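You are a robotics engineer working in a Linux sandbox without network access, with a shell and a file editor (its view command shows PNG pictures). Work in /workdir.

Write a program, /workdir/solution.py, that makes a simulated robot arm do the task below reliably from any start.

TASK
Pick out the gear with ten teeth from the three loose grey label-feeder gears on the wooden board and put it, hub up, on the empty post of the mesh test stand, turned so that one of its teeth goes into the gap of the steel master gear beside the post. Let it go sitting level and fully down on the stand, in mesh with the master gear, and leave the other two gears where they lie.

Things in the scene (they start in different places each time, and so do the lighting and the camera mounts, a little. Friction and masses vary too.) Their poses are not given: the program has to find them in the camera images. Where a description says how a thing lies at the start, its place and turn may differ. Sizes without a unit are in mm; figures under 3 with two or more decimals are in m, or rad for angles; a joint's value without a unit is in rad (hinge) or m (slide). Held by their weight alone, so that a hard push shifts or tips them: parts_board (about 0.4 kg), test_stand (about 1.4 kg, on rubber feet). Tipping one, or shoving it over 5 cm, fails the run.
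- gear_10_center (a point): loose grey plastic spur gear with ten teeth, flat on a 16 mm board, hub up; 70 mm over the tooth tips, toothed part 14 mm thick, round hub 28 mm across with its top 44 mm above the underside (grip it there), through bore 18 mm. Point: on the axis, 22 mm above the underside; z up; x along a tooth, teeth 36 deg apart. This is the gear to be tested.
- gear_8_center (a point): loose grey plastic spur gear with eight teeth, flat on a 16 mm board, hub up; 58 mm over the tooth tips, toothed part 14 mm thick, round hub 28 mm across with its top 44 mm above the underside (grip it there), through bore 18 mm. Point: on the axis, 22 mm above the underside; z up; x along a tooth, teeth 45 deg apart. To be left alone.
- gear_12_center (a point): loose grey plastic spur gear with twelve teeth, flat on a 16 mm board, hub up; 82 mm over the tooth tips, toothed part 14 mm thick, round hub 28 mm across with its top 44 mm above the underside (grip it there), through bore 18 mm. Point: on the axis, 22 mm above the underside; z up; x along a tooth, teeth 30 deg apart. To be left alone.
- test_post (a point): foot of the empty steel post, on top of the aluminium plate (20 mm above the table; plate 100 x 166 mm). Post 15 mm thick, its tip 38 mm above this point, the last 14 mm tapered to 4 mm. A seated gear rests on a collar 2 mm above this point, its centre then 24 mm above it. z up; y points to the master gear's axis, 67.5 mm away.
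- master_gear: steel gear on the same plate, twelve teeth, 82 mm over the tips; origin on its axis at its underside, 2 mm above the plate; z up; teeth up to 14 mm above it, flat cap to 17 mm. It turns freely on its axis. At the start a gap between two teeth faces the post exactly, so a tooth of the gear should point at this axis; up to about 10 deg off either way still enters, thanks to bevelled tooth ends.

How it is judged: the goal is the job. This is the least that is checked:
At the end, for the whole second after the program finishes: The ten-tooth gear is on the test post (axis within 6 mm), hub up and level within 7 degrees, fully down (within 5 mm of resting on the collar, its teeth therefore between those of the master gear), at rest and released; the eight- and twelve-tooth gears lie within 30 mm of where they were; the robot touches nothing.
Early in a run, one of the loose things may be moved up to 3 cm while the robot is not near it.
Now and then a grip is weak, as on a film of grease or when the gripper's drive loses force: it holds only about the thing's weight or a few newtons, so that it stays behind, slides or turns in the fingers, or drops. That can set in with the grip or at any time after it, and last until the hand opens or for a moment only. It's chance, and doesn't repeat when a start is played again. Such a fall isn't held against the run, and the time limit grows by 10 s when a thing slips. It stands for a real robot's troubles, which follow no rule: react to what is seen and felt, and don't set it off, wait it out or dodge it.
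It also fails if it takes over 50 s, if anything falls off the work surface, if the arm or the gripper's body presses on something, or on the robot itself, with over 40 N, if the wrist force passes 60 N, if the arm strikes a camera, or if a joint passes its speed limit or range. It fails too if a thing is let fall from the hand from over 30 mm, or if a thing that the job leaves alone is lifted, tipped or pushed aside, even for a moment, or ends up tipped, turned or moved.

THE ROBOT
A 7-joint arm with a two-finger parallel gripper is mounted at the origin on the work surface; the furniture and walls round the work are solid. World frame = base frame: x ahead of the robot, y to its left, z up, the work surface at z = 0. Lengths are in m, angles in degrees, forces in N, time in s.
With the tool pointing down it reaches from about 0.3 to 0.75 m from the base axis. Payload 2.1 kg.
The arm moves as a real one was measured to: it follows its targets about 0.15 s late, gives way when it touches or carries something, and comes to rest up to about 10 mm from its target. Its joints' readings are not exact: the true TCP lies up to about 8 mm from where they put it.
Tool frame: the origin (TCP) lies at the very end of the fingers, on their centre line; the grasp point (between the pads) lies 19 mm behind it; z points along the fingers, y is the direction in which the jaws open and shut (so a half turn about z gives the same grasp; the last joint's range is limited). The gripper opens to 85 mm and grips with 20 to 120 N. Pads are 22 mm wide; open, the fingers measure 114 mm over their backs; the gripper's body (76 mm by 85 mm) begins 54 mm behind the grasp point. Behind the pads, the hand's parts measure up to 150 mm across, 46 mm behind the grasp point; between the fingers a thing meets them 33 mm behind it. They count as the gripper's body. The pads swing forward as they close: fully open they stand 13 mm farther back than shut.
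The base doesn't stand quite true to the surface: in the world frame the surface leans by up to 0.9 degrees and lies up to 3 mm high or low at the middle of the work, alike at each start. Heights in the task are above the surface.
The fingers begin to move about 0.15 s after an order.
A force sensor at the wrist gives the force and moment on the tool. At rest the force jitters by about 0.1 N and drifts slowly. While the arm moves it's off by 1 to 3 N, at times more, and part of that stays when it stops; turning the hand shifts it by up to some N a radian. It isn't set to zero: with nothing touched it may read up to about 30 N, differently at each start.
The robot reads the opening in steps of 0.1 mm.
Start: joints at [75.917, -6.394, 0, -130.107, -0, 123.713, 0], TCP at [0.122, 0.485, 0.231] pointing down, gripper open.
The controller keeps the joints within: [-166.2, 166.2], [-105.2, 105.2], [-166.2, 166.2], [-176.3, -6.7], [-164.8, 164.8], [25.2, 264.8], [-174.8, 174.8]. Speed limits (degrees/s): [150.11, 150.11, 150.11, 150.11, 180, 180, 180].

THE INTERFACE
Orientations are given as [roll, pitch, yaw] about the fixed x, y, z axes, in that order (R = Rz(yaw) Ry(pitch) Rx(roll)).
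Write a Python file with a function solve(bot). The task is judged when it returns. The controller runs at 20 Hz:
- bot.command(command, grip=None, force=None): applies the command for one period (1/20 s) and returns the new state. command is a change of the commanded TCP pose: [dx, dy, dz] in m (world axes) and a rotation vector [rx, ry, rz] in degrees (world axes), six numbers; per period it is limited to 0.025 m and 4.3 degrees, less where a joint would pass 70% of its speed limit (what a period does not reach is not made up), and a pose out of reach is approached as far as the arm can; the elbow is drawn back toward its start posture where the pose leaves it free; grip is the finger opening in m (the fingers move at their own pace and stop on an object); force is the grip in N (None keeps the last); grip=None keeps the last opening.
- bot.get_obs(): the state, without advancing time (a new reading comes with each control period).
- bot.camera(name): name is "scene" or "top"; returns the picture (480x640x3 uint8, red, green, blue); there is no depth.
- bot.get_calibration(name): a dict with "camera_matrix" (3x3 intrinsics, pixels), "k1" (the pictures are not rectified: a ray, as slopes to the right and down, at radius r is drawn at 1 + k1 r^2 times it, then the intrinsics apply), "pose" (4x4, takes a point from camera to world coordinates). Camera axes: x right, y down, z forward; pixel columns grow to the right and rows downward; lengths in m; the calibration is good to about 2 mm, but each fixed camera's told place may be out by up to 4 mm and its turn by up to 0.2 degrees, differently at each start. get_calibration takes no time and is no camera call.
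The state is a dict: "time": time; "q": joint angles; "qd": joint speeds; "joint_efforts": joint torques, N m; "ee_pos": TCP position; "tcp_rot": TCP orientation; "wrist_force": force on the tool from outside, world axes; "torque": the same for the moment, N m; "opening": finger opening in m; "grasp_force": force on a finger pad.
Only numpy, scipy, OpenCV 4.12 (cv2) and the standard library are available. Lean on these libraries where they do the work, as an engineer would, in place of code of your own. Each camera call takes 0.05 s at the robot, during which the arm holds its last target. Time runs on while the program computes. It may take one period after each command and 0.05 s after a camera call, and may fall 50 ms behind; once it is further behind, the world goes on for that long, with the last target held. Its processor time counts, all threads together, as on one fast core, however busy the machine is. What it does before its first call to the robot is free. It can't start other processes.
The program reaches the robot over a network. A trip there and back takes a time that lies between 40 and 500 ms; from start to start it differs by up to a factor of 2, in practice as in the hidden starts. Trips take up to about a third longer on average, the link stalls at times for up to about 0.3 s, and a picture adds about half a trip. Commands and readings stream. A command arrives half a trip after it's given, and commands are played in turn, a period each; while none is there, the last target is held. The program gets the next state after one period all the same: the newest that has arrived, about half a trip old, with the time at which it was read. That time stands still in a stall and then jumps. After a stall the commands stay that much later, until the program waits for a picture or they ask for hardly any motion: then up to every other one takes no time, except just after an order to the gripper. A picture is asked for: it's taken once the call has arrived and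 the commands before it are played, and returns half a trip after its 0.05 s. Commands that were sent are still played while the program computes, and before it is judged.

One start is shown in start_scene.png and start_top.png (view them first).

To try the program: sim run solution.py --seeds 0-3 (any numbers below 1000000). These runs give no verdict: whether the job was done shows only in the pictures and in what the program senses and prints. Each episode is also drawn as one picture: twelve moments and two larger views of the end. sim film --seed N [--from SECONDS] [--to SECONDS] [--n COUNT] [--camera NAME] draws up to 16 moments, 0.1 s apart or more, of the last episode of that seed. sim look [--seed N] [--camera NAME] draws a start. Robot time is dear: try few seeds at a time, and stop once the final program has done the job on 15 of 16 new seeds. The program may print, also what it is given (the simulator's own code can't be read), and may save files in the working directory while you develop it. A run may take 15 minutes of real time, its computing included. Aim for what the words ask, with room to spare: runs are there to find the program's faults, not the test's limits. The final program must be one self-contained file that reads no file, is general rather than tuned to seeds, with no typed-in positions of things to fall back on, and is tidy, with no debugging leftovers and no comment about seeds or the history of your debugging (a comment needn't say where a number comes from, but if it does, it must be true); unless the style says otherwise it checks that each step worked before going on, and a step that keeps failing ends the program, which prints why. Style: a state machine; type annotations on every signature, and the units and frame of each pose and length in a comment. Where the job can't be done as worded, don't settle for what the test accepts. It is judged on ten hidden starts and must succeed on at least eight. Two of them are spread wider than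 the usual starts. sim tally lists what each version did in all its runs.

View /workdir/start_scene.png

View /workdir/start_top.png

```bash
cd /workdir; ls -la; sim --help; sim run --help; sim look --help; sim film --help; nproc; python3 -V
```

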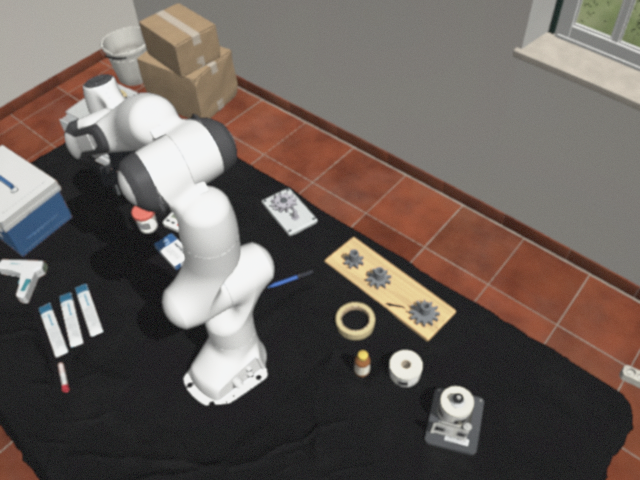

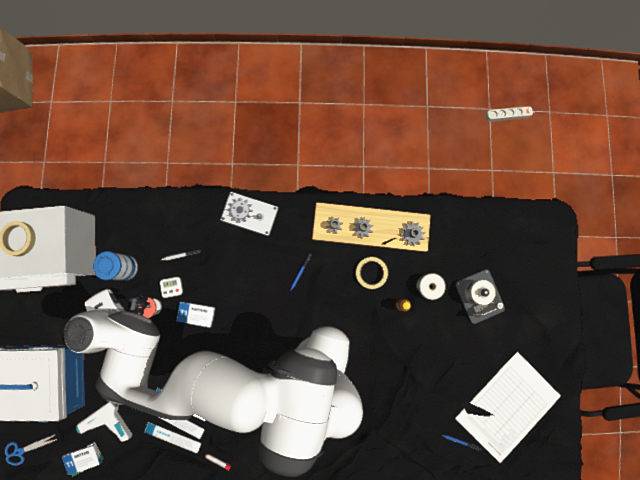

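```text
total 912
drwxr-xr-x  3 agent agent   4096 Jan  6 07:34 .
drwxr-xr-x 23 root  root    4096 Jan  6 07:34 ..
drwxr-xr-x  2 agent agent   4096 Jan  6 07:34 pics
-rw-r--r--  1 agent agent 499497 Jan  1  1970 start_scene.png
-rw-r--r--  1 agent agent 419479 Jan  1  1970 start_top.png
usage: sim [-h] {run,look,film,tally} ...

positional arguments:
  {run,look,film,tally}

options:
  -h, --help            show this help message and exit
usage: sim run [-h] [--seeds SEEDS] [--film] program

positional arguments:
  program

options:
  -h, --help     show this help message and exit
  --seeds SEEDS
  --film
usage: sim look [-h] [--seed SEED] [--camera CAMERA]

options:
  -h, --help       show this help message and exit
  --seed SEED
  --camera CAMERA
usage: sim film [-h] [--seed SEED] [--from START] [--to STOP] [--n N]
                [--camera CAMERA]

options:
  -h, --help       show this help message and exit
  --seed SEED
  --from START
  --to STOP
  --n N
  --camera CAMERA
4
Python 3.13.15
```

```bash
cd /workdir; mkdir -p dev data; cat > dev/grab.py <<'E'
import numpy as np, cv2, pickle, time, os
def solve(bot):
    o=bot.get_obs(); print(o)
    d={'obs':o}
    for n in ('top','scene'):
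        d[n+'_cal']=bot.get_calibration(n); print(d[n+'_cal'])
        d[n]=[]
        for i in range(3):
            d[n].append(bot.camera(n)); print(bot.get_obs()['time'])
    k=len(os.listdir('/workdir/data'))
    pickle.dump(d,open(f'/workdir/data/g{k}.pkl','wb'))
E
sim run dev/grab.py --seeds 0-1; ls data pics
python3 -c "
import cv2
a=cv2.imread('start_top.png')[180:270,210:440];b=cv2.imread('start_scene.png')[175:345,240:470]
cv2.imwrite('z.png',cv2.resize(cv2.vconcat([a,b]),None,fx=5,fy=5,interpolation=cv2.INTER_CUBIC))"
```

View /workdir/z.png

```text
seed 0: ran (2.14 s)
  peaks (forces smoothed over 0.04 s; joint_speed as a share of its limit): {'wrist_N': 0.05, 'joint_speed': 0.0}
  printed:
    {'time': 0.0, 'q': array([ 7.59155099e+01, -6.43891735e+00,  2.69541667e-03, -1.30163713e+02,
           -4.29612367e-06,  1.23702544e+02,  2.64470551e-03]), 'qd': array([-0.09496508, -0.04138673, -0.09265262,  0.02608727,  0.04986081,
            0.16215486,  0.04034344]), 'joint_efforts': array([-2.36189128e-01, -2.64232324e+01, -3.31828079e-01,  2.30373052e+01,
            6.63156582e-01,  2.45181153e+00, -1.24747920e-02]), 'ee_pos': array([0.12156059, 0.48460178, 0.23124228]), 'tcp_rot': array([1.79999693e+02, 2.22516668e-02, 7.59155459e+01]), 'wrist_force': array([  3.76388222,   7.31843508, -12.26375294]), 'torque': array([ 0.1923819 , -0.23881868, -0.0855095 ]), 'grasp_force': 0.0, 'opening': 0.085386}
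    {'camera_matrix': array([[441.44890025,   0.        , 317.79310168],
           [  0.        , 441.44890025, 236.55739577],
           [  0.        ,   0.        ,   1.        ]]), 'k1': -0.08756792975532364, 'pose': array([[ 0.00414901, -0.99458537,  0.10383993,  0.24859079],
           [-0.99992564, -0.00531708, -0.01097445,  0.02940069],
           [ 0.01146715, -0.10378668, -0.99453347,  1.42217617],
           [ 0.        ,  0.        ,  0.        ,  1.        ]])}
    0.1167
    0.2583
    0.4
    {'camera_matrix': array([[603.05702456,   0.        , 328.2899234 ],
           [  0.        , 603.05702456, 250.2833603 ],
           [  0.        ,   0.        ,   1.        ]]), 'k1': -0.1261862280202944, 'pose': array([[ 0.63591871, -0.61523998,  0.46592613, -0.41636918],
           [-0.77148717, -0.49083967,  0.40482585, -0.69090356],
           [-0.02037002, -0.61689237, -0.78678388,  1.3812744 ],
           [ 0.        ,  0.        ,  0.        ,  1.        ]])}
    0.5333
    0.675
    0.8167
seed 1: ran (2.28 s)
  peaks (forces smoothed over 0.04 s; joint_speed as a share of its limit): {'wrist_N': 0.05, 'joint_speed': 0.0}
  printed:
    {'time': 0.0, 'q': array([ 7.59172098e+01, -6.43735954e+00,  3.24858177e-04, -1.30165405e+02,
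            4.75883852e-04,  1.23707040e+02, -7.15124859e-04]), 'qd': array([-0.08106616, -0.00608846,  0.0886857 ,  0.10831256,  0.06179173,
            0.09000865,  0.06757394]), 'joint_efforts': array([-2.33733348e-01, -2.64049590e+01, -3.23043421e-01,  2.30590576e+01,
            6.79434236e-01,  2.45882977e+00, -1.27609032e-02]), 'ee_pos': array([0.12156581, 0.48460737, 0.23122222]), 'tcp_rot': array([-1.79999640e+02,  2.10053376e-02,  7.59179836e+01]), 'wrist_force': array([ 1.11311328, -6.91680617, -3.16075375]), 'torque': array([-0.07888294,  0.01158643, -0.0705923 ]), 'grasp_force': 0.0, 'opening': 0.085386}
    {'camera_matrix': array([[441.44890025,   0.        , 317.79310168],
           [  0.        , 441.44890025, 236.55739577],
           [  0.        ,   0.        ,   1.        ]]), 'k1': -0.08756792975532364, 'pose': array([[-0.01920557, -0.99661062,  0.07999016,  0.25081053],
           [-0.99969477,  0.01789813, -0.01703013,  0.01792793],
           [ 0.01554074, -0.08029282, -0.99665016,  1.41936612],
           [ 0.        ,  0.        ,  0.        ,  1.        ]])}
    0.1333
    0.3
    0.4583
    {'camera_matrix': array([[603.05702456,   0.        , 328.2899234 ],
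           [  0.        , 603.05702456, 250.2833603 ],
           [  0.        ,   0.        ,   1.        ]]), 'k1': -0.1261862280202944, 'pose': array([[ 0.6475159 , -0.59643446,  0.47433015, -0.40101678],
           [-0.76204873, -0.5049821 ,  0.40530828, -0.67306079],
           [-0.00221159, -0.62390625, -0.78149607,  1.38552763],
           [ 0.        ,  0.        ,  0.        ,  1.        ]])}
    0.6167
    0.7833
    0.95
2 run
data:
g0.pkl
g1.pkl

pics:
```

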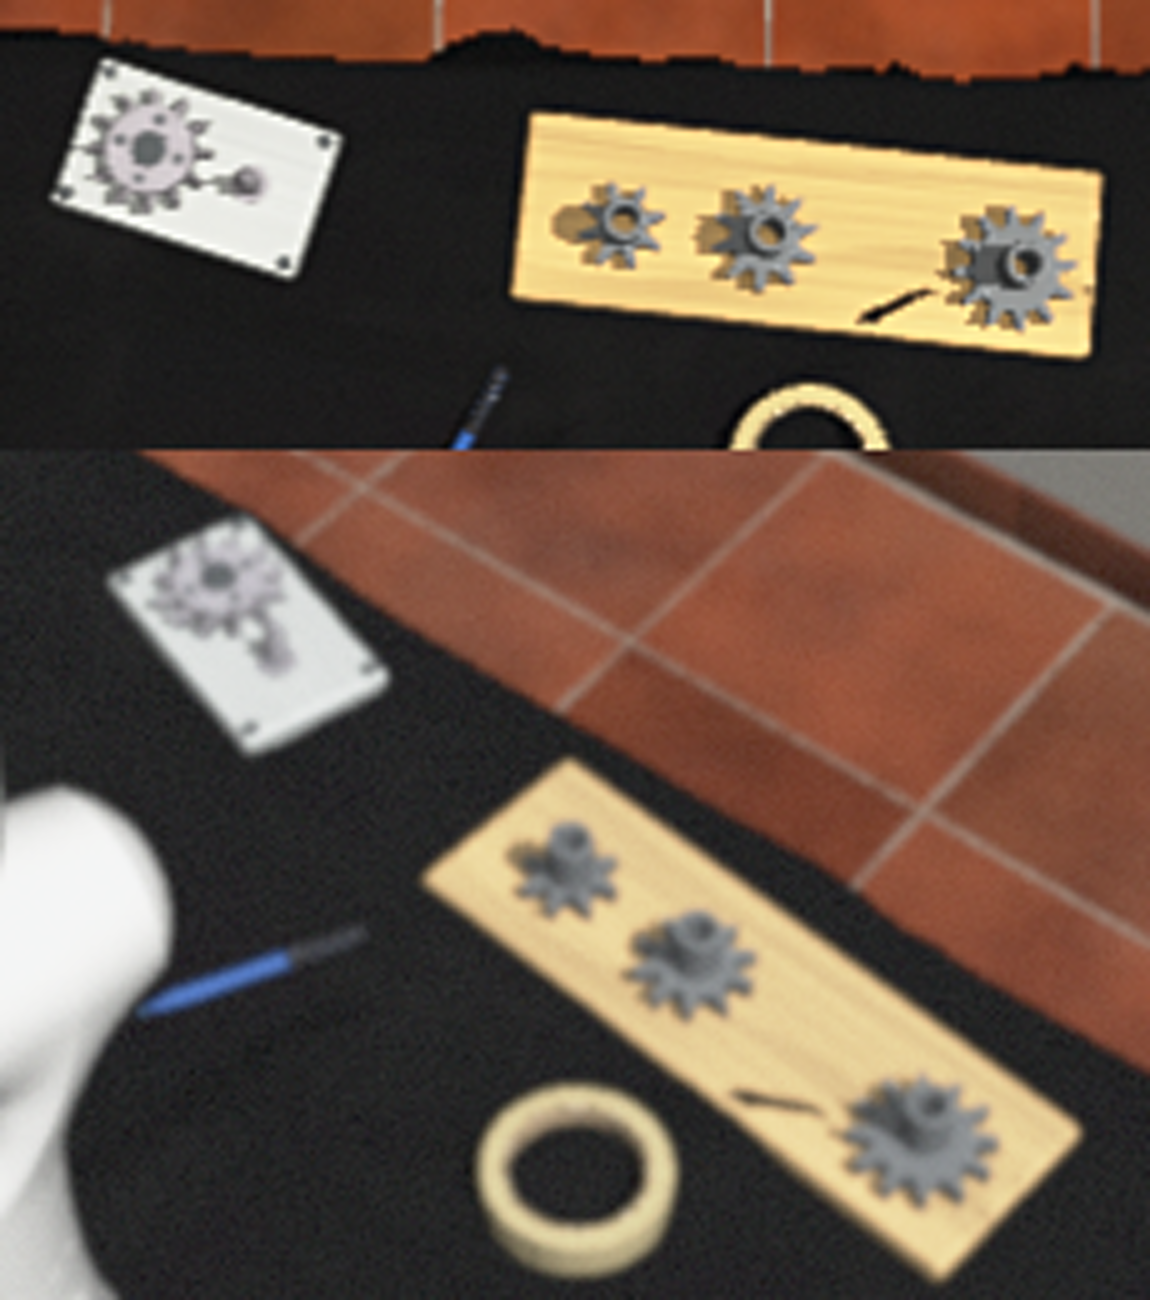

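```bash
cd /workdir; for s in 0 1 2 3 4 5 6 7 8 9 10 11; do sim look --seed $s --camera top; done; sim look --seed 0; ls pics
```

```text
picture: /workdir/pics/look_1.png
picture: /workdir/pics/look_2.png
picture: /workdir/pics/look_3.png
picture: /workdir/pics/look_4.png
picture: /workdir/pics/look_5.png
picture: /workdir/pics/look_6.png
picture: /workdir/pics/look_7.png
picture: /workdir/pics/look_8.png
picture: /workdir/pics/look_9.png
picture: /workdir/pics/look_10.png
picture: /workdir/pics/look_11.png
picture: /workdir/pics/look_12.png
picture: /workdir/pics/look_13.png
look_1.png
look_10.png
look_11.png
look_12.png
look_13.png
look_2.png
look_3.png
look_4.png
look_5.png
look_6.png
look_7.png
look_8.png
look_9.png
```

```bash
cd /workdir; python3 -c "
import cv2
ims=[cv2.imread(f'pics/look_{i}.png') for i in range(1,13)]
print(ims[0].shape, cv2.imread('pics/look_13.png').shape)
ims=[cv2.resize(i[150:350,160:500],None,fx=1.8,fy=1.8,interpolation=cv2.INTER_CUBIC) for i in ims]
cv2.imwrite('z.png',cv2.vconcat([cv2.hconcat(ims[i:i+3]) for i in range(0,12,3)]))"
```

View /workdir/z.png

View /workdir/pics/look_13.png

```text
(480, 640, 3) (480, 640, 3)
```

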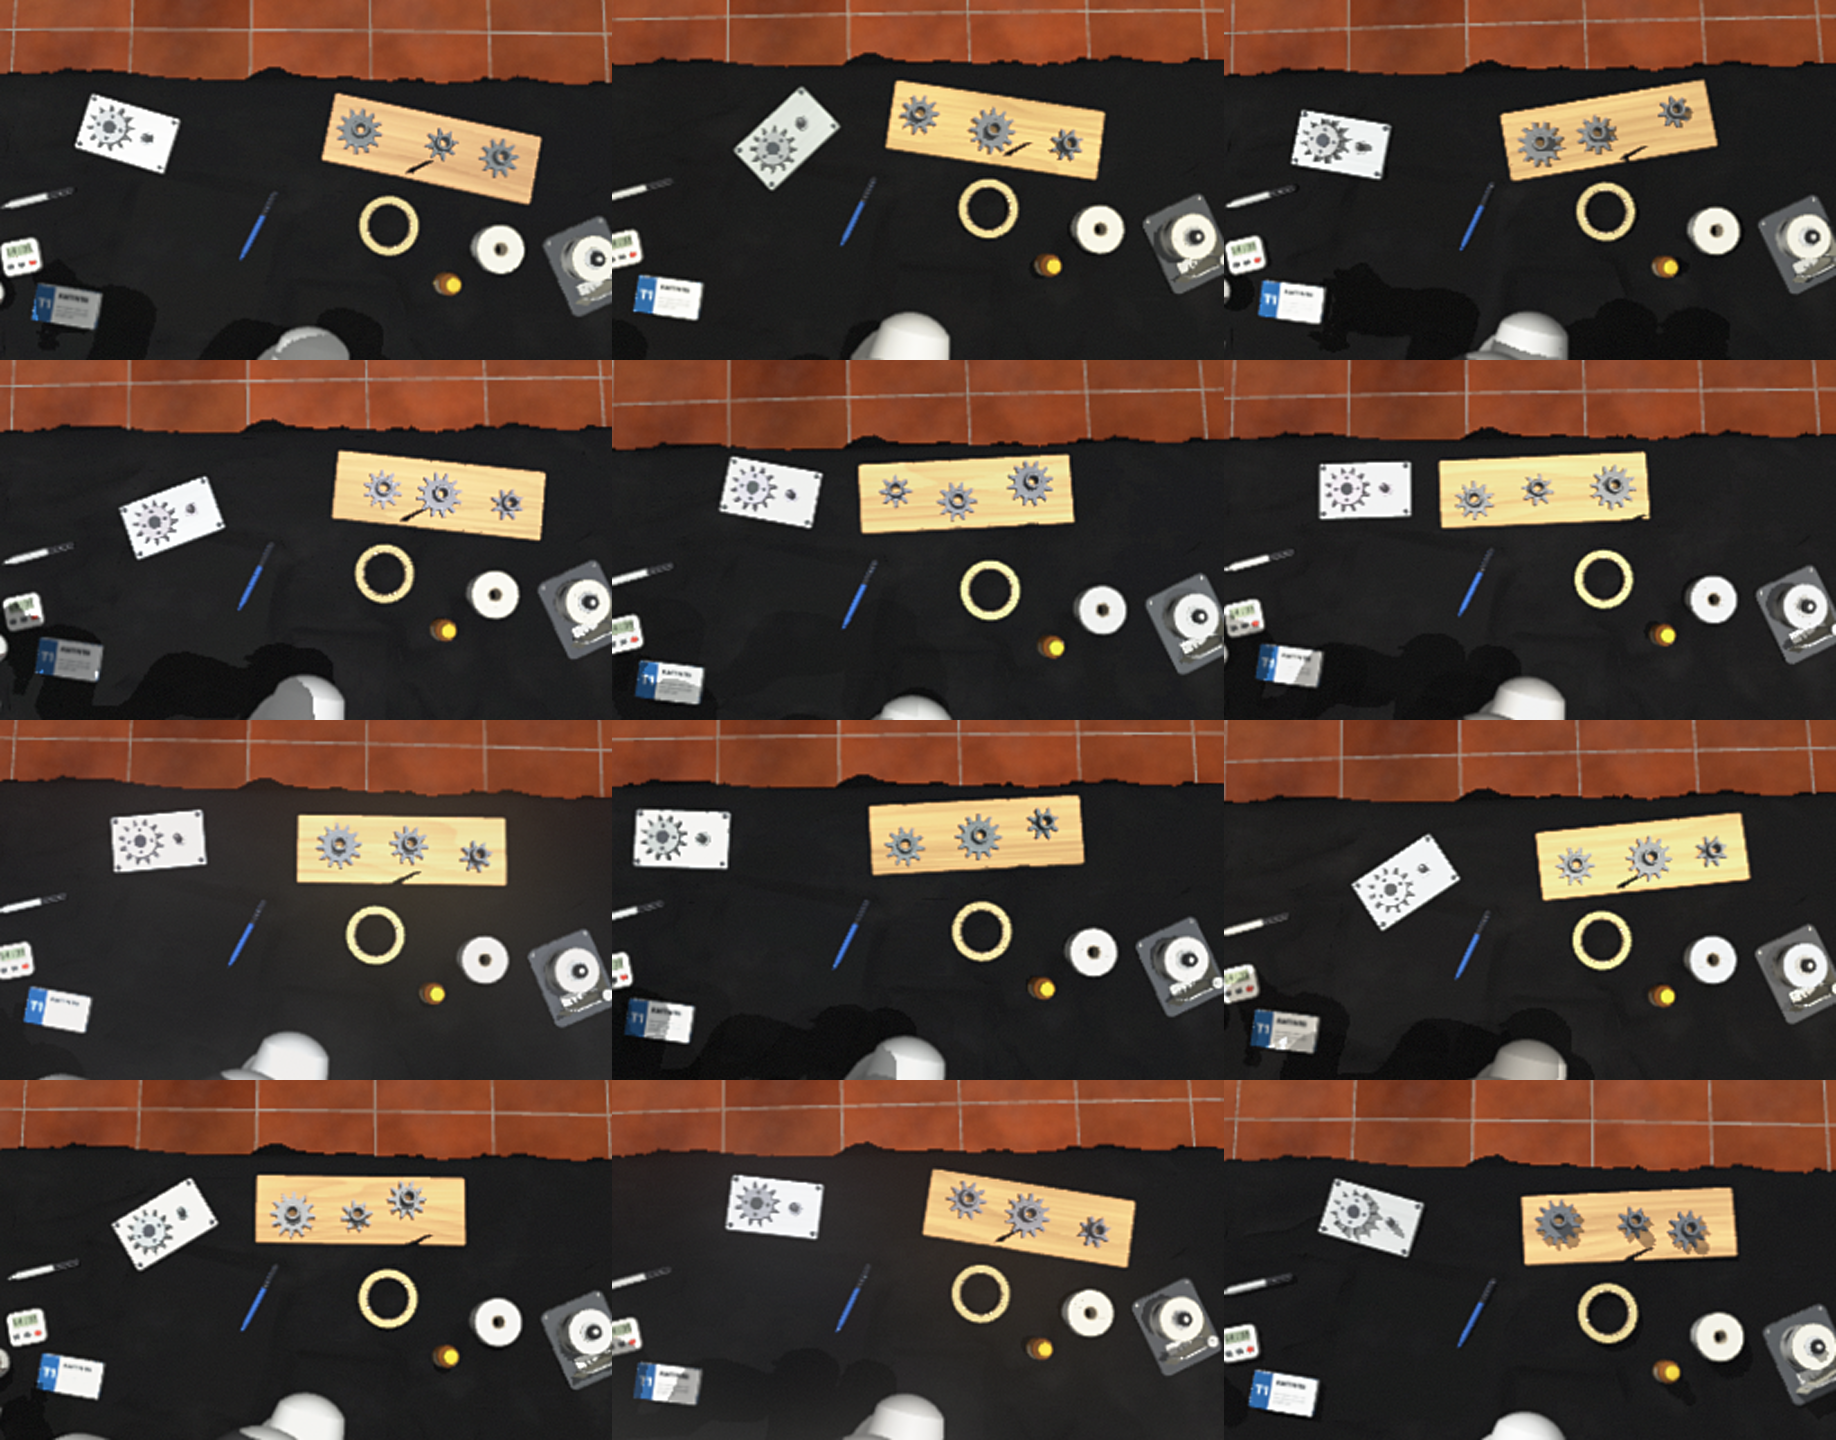

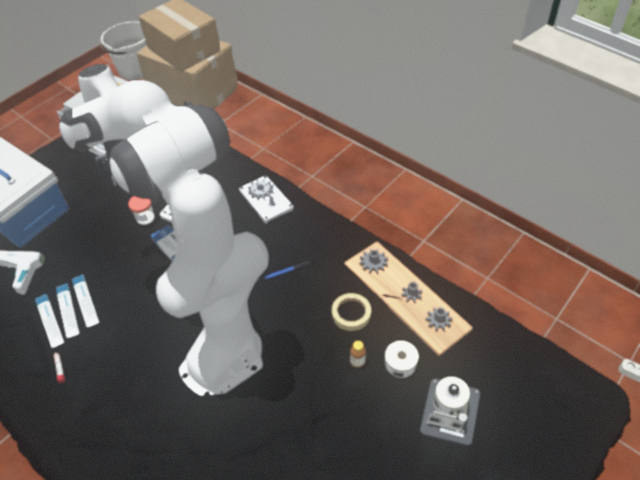

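```bash
cd /workdir; cat > dev/v.py <<'E'
import numpy as np, cv2, pickle
def proj(cal,P):
    T=np.array(cal['pose']);K=np.array(cal['camera_matrix'])
    c=(P-T[:3,3])@T[:3,:3]; s=c[...,:2]/c[...,2:]
    s=s*(1+cal['k1']*(s*s).sum(-1,keepdims=True))
    return s*[K[0,0],K[1,1]]+K[:2,2]
def rect(im,cal,c,z,half,res):
    u=np.arange(-half[0],half[0],res);v=np.arange(-half[1],half[1],res)
    X,Y=np.meshgrid(c[0]-u,c[1]-v,indexing='ij')
    p=proj(cal,np.stack([X,Y,X*0+z],-1)).astype(np.float32)
    return cv2.remap(im,p[...,0],p[...,1],cv2.INTER_CUBIC)
E
python3 -c "
import sys;sys.path.insert(0,'dev')
from v import *
o=[]
for k in (0,1):
  d=pickle.load(open(f'data/g{k}.pkl','rb'))
  print(np.std(d['top'][0].astype(float)-d['top'][1])/1.41,np.std(d['scene'][0].astype(float)-d['scene'][1])/1.41)
  for n in ('top','scene'):
    o.append(rect(d[n][0],d[n+'_cal'],(0.5,0),0.03,(0.11,0.45),0.0005)[...,::-1])
cv2.imwrite('z.png',cv2.vconcat(o))"
```

View /workdir/z.png

```text
0.9781048873888307 1.932486587604582
1.015470185494621 2.2544750431361265
```

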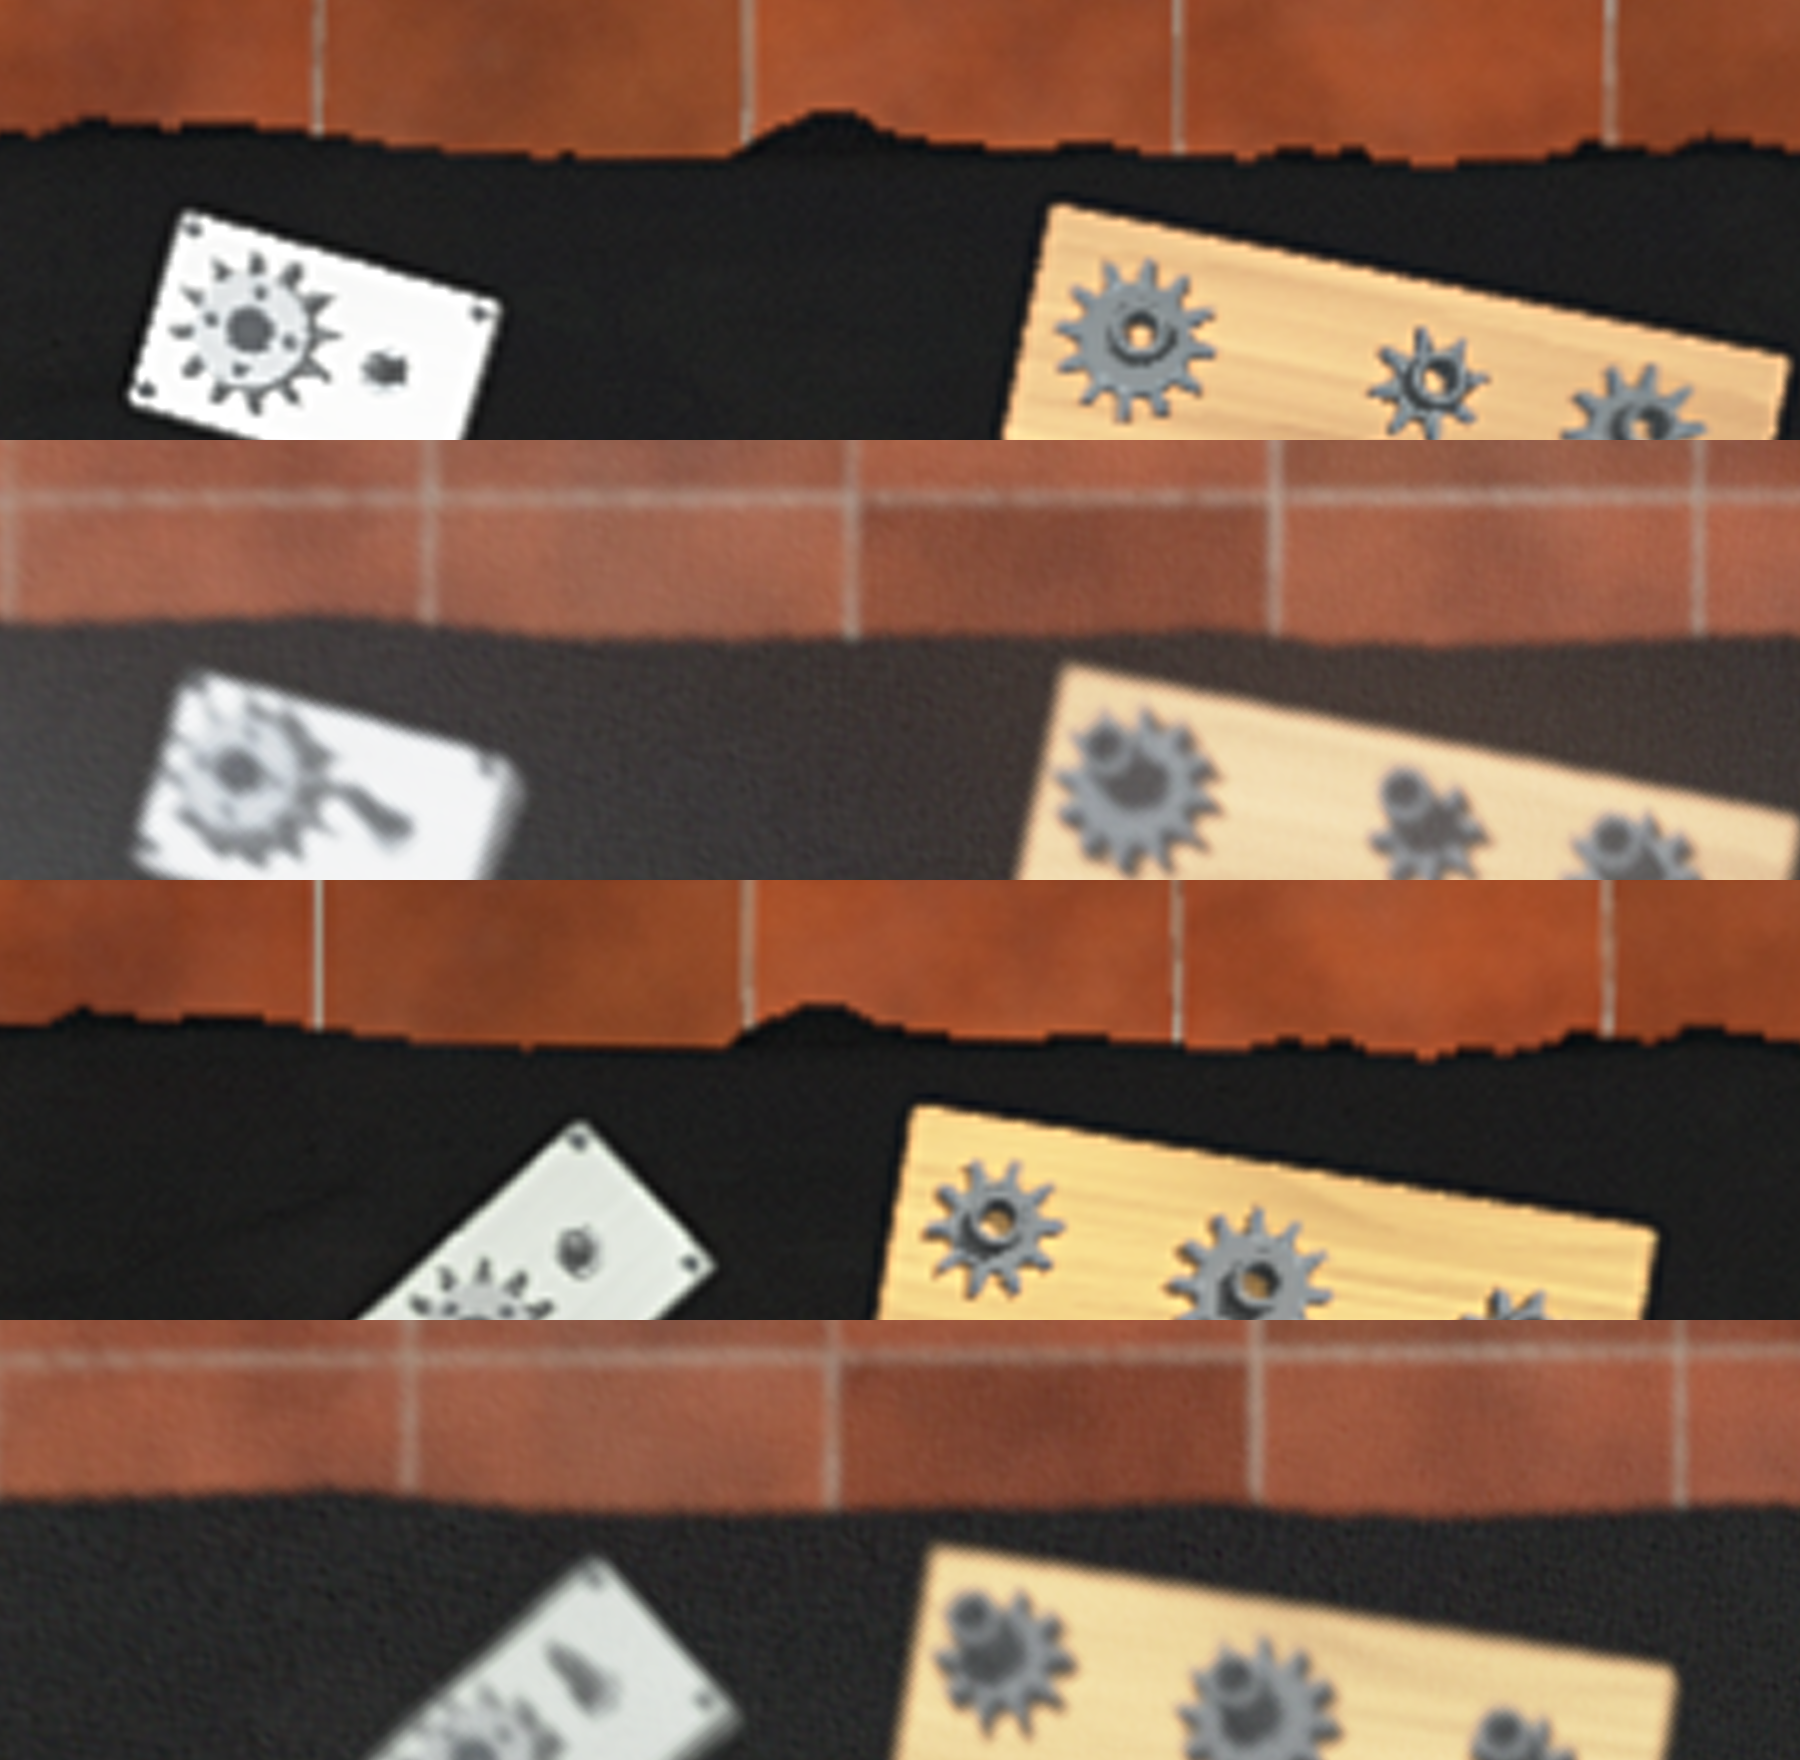

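```bash
cd /workdir; cat > dev/p.py <<'E'
import numpy as np, cv2, pickle, time
from scipy import optimize, ndimage
from v import proj
def sample(im,cal,xy,z):
    p=proj(cal,np.concatenate([xy,np.full(xy.shape[:-1]+(1,),z)],-1)).astype(np.float32)
    return cv2.remap(im,p[...,0],p[...,1],cv2.INTER_LINEAR)
def greyness(im):
    f=im.astype(np.float32); L=f.mean(-1); sat=(f[...,0]-f[...,2])/(f[...,0]+f[...,2]+1)
    return (np.clip(1-sat/0.2,0,1)*np.interp(L,[45,105,185,225],[0,1,1,0])).astype(np.float32)
RES=0.002
xs=np.arange(0.22,0.72,RES);ys=np.arange(-0.55,0.55,RES)
GRID=np.stack(np.meshgrid(xs,ys,indexing='ij'),-1)
def kern(n):
    tip=0.003*n+0.005
    a=np.arange(-23,24)*RES; X,Y=np.meshgrid(a,a,indexing='ij'); r=np.hypot(X,Y)
    w=np.exp(-0.5*((r-(tip-0.006))/0.003)**2); w/=w.sum()
    return w*np.exp(1j*n*np.arctan2(Y,X))
def coarse(F,cal,n,z):
    m=sample(F,cal,GRID,z);k=kern(n)
    A=np.hypot(cv2.filter2D(m,-1,k.real),cv2.filter2D(m,-1,k.imag))
    i=np.unravel_index(A.argmax(),A.shape); a=A[i]; A[max(0,i[0]-15):i[0]+15,max(0,i[1]-15):i[1]+15]=0
    return GRID[i],a,A.max()
def fine(F,cal,n,z,c):
    tip=0.003*n+0.005
    th=np.arange(n*8)*2*np.pi/(n*8); r=tip-np.array([.002,.004,.006,.008,.010])
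    ring=r[:,None,None]*np.stack([np.cos(th),np.sin(th)],-1)
    H=lambda c:(sample(F,cal,ring+c,z)*np.exp(1j*n*th)).mean()
    s=optimize.minimize(lambda d:-abs(H(c+d*1e-3)),[0,0],method='Nelder-Mead',options=dict(initial_simplex=[[0,0],[1.5,0],[0,1.5]],xatol=.1,fatol=1e-4))
    c=c+s.x*1e-3;h=H(c)
    return c,np.degrees(np.angle(h))/n,abs(h)
def plate(im,cal):
    W=im.min(-1).astype(np.float32)
    m=sample(W,cal,GRID,0.02)
    cs,_=cv2.findContours((m>150).astype(np.uint8),cv2.RETR_EXTERNAL,cv2.CHAIN_APPROX_SIMPLE)
    out=[]
    for c in cs:
        (cx,cy),(w,h),a=cv2.minAreaRect(c)
        if abs(min(w,h)*RES-.1)<.015 and abs(max(w,h)*RES-.166)<.015:
            a=np.radians(a+(0 if w>h else 90))
            out.append((np.array([xs[0]+cy*RES,ys[0]+cx*RES]),np.arctan2(np.cos(a),np.sin(a)),w*RES,h*RES))
    return out
if __name__=='__main__':
  d=pickle.load(open('data/g0.pkl','rb'))
  items=[(cv2.imread(f'pics/look_{i}.png')[...,::-1],d['top_cal']) for i in range(1,13)]
  for k in (0,1):
    d=pickle.load(open(f'data/g{k}.pkl','rb'));items+=[(d[n][0],d[n+'_cal']) for n in('top','scene')]
  tiles=[]
  for im,cal in items:
    t=time.time();F=greyness(im);s=''
    for n in (8,10,12):
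        c,a,a2=coarse(F,cal,n,0.028);c,ph,h=fine(F,cal,n,0.028,c)
        s+=f' | {n} {np.round(c*1e3,1)} ph{ph:.1f} {a:.2f}/{a2:.2f}'
    pl=plate(im,cal);print(s,[(np.round(p[0]*1e3,1),round(np.degrees(p[1]),1),round(p[2],3),round(p[3],3)) for p in pl],round(time.time()-t,3))
    for c,a,_,_ in pl:
        u=np.array([np.cos(a),np.sin(a)]);u*=np.sign(u[1]);v=np.array([u[1],-u[0]])
        g=c+np.arange(-.06,.06,.0005)[:,None,None]*v+np.arange(-.095,.095,.0005)[None,:,None]*u
        tiles.append(sample(np.ascontiguousarray(im),cal,g,0.02)[...,::-1])
  tiles=tiles[:15];tiles.append(np.mean(tiles[:12],0).astype(np.uint8))
  while len(tiles)%4: tiles.append(tiles[0]*0)
  cv2.imwrite('z.png',cv2.vconcat([cv2.hconcat(tiles[i:i+4]) for i in range(0,len(tiles),4)]))
E
python3 dev/p.py | sed 's/np.float64//g;s/array//g'
```

View /workdir/z.png

```text
 | 8 [ 417.7 -264.4] ph6.3 0.20/0.13 | 10 [ 394.  -367.5] ph-15.3 0.22/0.14 | 12 [443.4 322.5] ph-1.5 0.23/0.21 [(([435.1, 294.9]), (73.7), 0.166, 0.101)] 0.121
 | 8 [ 417.3 -289. ] ph20.0 0.18/0.11 | 10 [469.9 -25.9] ph-16.3 0.20/0.13 | 12 [405.7 231.6] ph-0.9 0.22/0.20 [(([427.5, 209.6]), (-46.2), 0.1, 0.166)] 0.099
 | 8 [ 476.2 -281.5] ph12.8 0.18/0.12 | 10 [ 434.3 -141.4] ph4.0 0.19/0.11 | 12 [417.1 -41.4] ph-12.5 0.18/0.12 [(([415.3, 313.4]), (80.4), 0.162, 0.098)] 0.097
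 | 8 [ 418.3 -383.1] ph-21.5 0.19/0.14 | 10 [ 444.  -159.3] ph1.8 0.18/0.15 | 12 [382.5 241.5] ph5.4 0.23/0.19 [(([392.4, 214.6]), (-69.4), 0.099, 0.164)] 0.088
 | 8 [439.6  16.6] ph1.3 0.21/0.14 | 10 [422.3 -92.8] ph-15.5 0.21/0.15 | 12 [443.3 267.5] ph4.8 0.24/0.22 [(([438. , 238.5]), (79.7), 0.167, 0.1)] 0.101
 | 8 [442.4 -36.7] ph-8.4 0.18/0.13 | 10 [422.6  74.7] ph2.3 0.17/0.15 | 12 [440.5 299.5] ph-13.1 0.23/0.19 [(([441.1, 270. ]), (-87.8), 0.098, 0.163)] 0.098
 | 8 [ 432.9 -327.3] ph11.9 0.19/0.12 | 10 [ 452.6 -207.2] ph10.8 0.20/0.14 | 12 [454.5 268.7] ph-9.6 0.23/0.20 [(([457.7, 239.9]), (-84.6), 0.099, 0.164)] 0.092
 | 8 [ 491.3 -247.2] ph-22.4 0.19/0.13 | 10 [ 4.485e+02 -1.000e-01] ph12.4 0.21/0.13 | 12 [ 466.1 -131.5] ph-0.4 0.22/0.21 [(([460.8, 399.3]), (88.6), 0.169, 0.101)] 0.099
 | 8 [ 441.4 -348.6] ph-21.5 0.17/0.13 | 10 [ 413.9 -103.7] ph-16.5 0.16/0.15 | 12 [368.8 220.6] ph-10.8 0.23/0.19 [(([384.8, 197.1]), (-55.8), 0.1, 0.166)] 0.097
 | 8 [ 432.  -113.1] ph12.2 0.15/0.14 | 10 [ 461.4 -202.8] ph-16.8 0.17/0.14 | 12 [400.6 252.3] ph-13.8 0.22/0.14 [(([416.7, 227.4]), (-59.0), 0.098, 0.164)] 0.099
 | 8 [ 404.4 -338.3] ph12.2 0.19/0.12 | 10 [ 459.8 -111. ] ph12.5 0.19/0.14 | 12 [450.7 261.1] ph9.0 0.23/0.20 [(([447.6, 232.1]), (83.9), 0.164, 0.099)] 0.1
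 | 8 [ 420.5 -207.6] ph16.7 0.18/0.12 | 10 [ 408.  -303.9] ph-10.2 0.20/0.11 | 12 [420.4 -73.2] ph-9.4 0.19/0.09 [(([427.9, 259.8]), (74.2), 0.164, 0.099)] 0.09
 | 8 [ 417.7 -264.3] ph6.3 0.20/0.13 | 10 [ 394.  -367.5] ph-15.3 0.22/0.14 | 12 [443.4 322.5] ph-1.5 0.23/0.21 [(([435.1, 294.9]), (73.7), 0.166, 0.101)] 0.103
 | 8 [ 413.9 -262.6] ph6.3 0.12/0.10 | 10 [ 390.8 -365.7] ph-15.9 0.12/0.10 | 12 [ 436.8 -116.4] ph-9.7 0.11/0.08 [(([429.5, 295.6]), (74.1), 0.174, 0.105)] 0.099
 | 8 [ 378.4 -308.2] ph18.8 0.19/0.11 | 10 [436.6 -47.5] ph-17.5 0.19/0.12 | 12 [379.  210.4] ph-2.3 0.21/0.20 [(([399.7, 188.3]), (-47.4), 0.099, 0.165)] 0.098
 | 8 [ 385.5 -310.4] ph16.3 0.11/0.08 | 10 [441.7 -50.6] ph-17.9 0.12/0.08 | 12 [ 411.3 -178. ] ph-5.4 0.13/0.07 [(([404. , 184.6]), (-47.0), 0.102, 0.166)] 0.098
```

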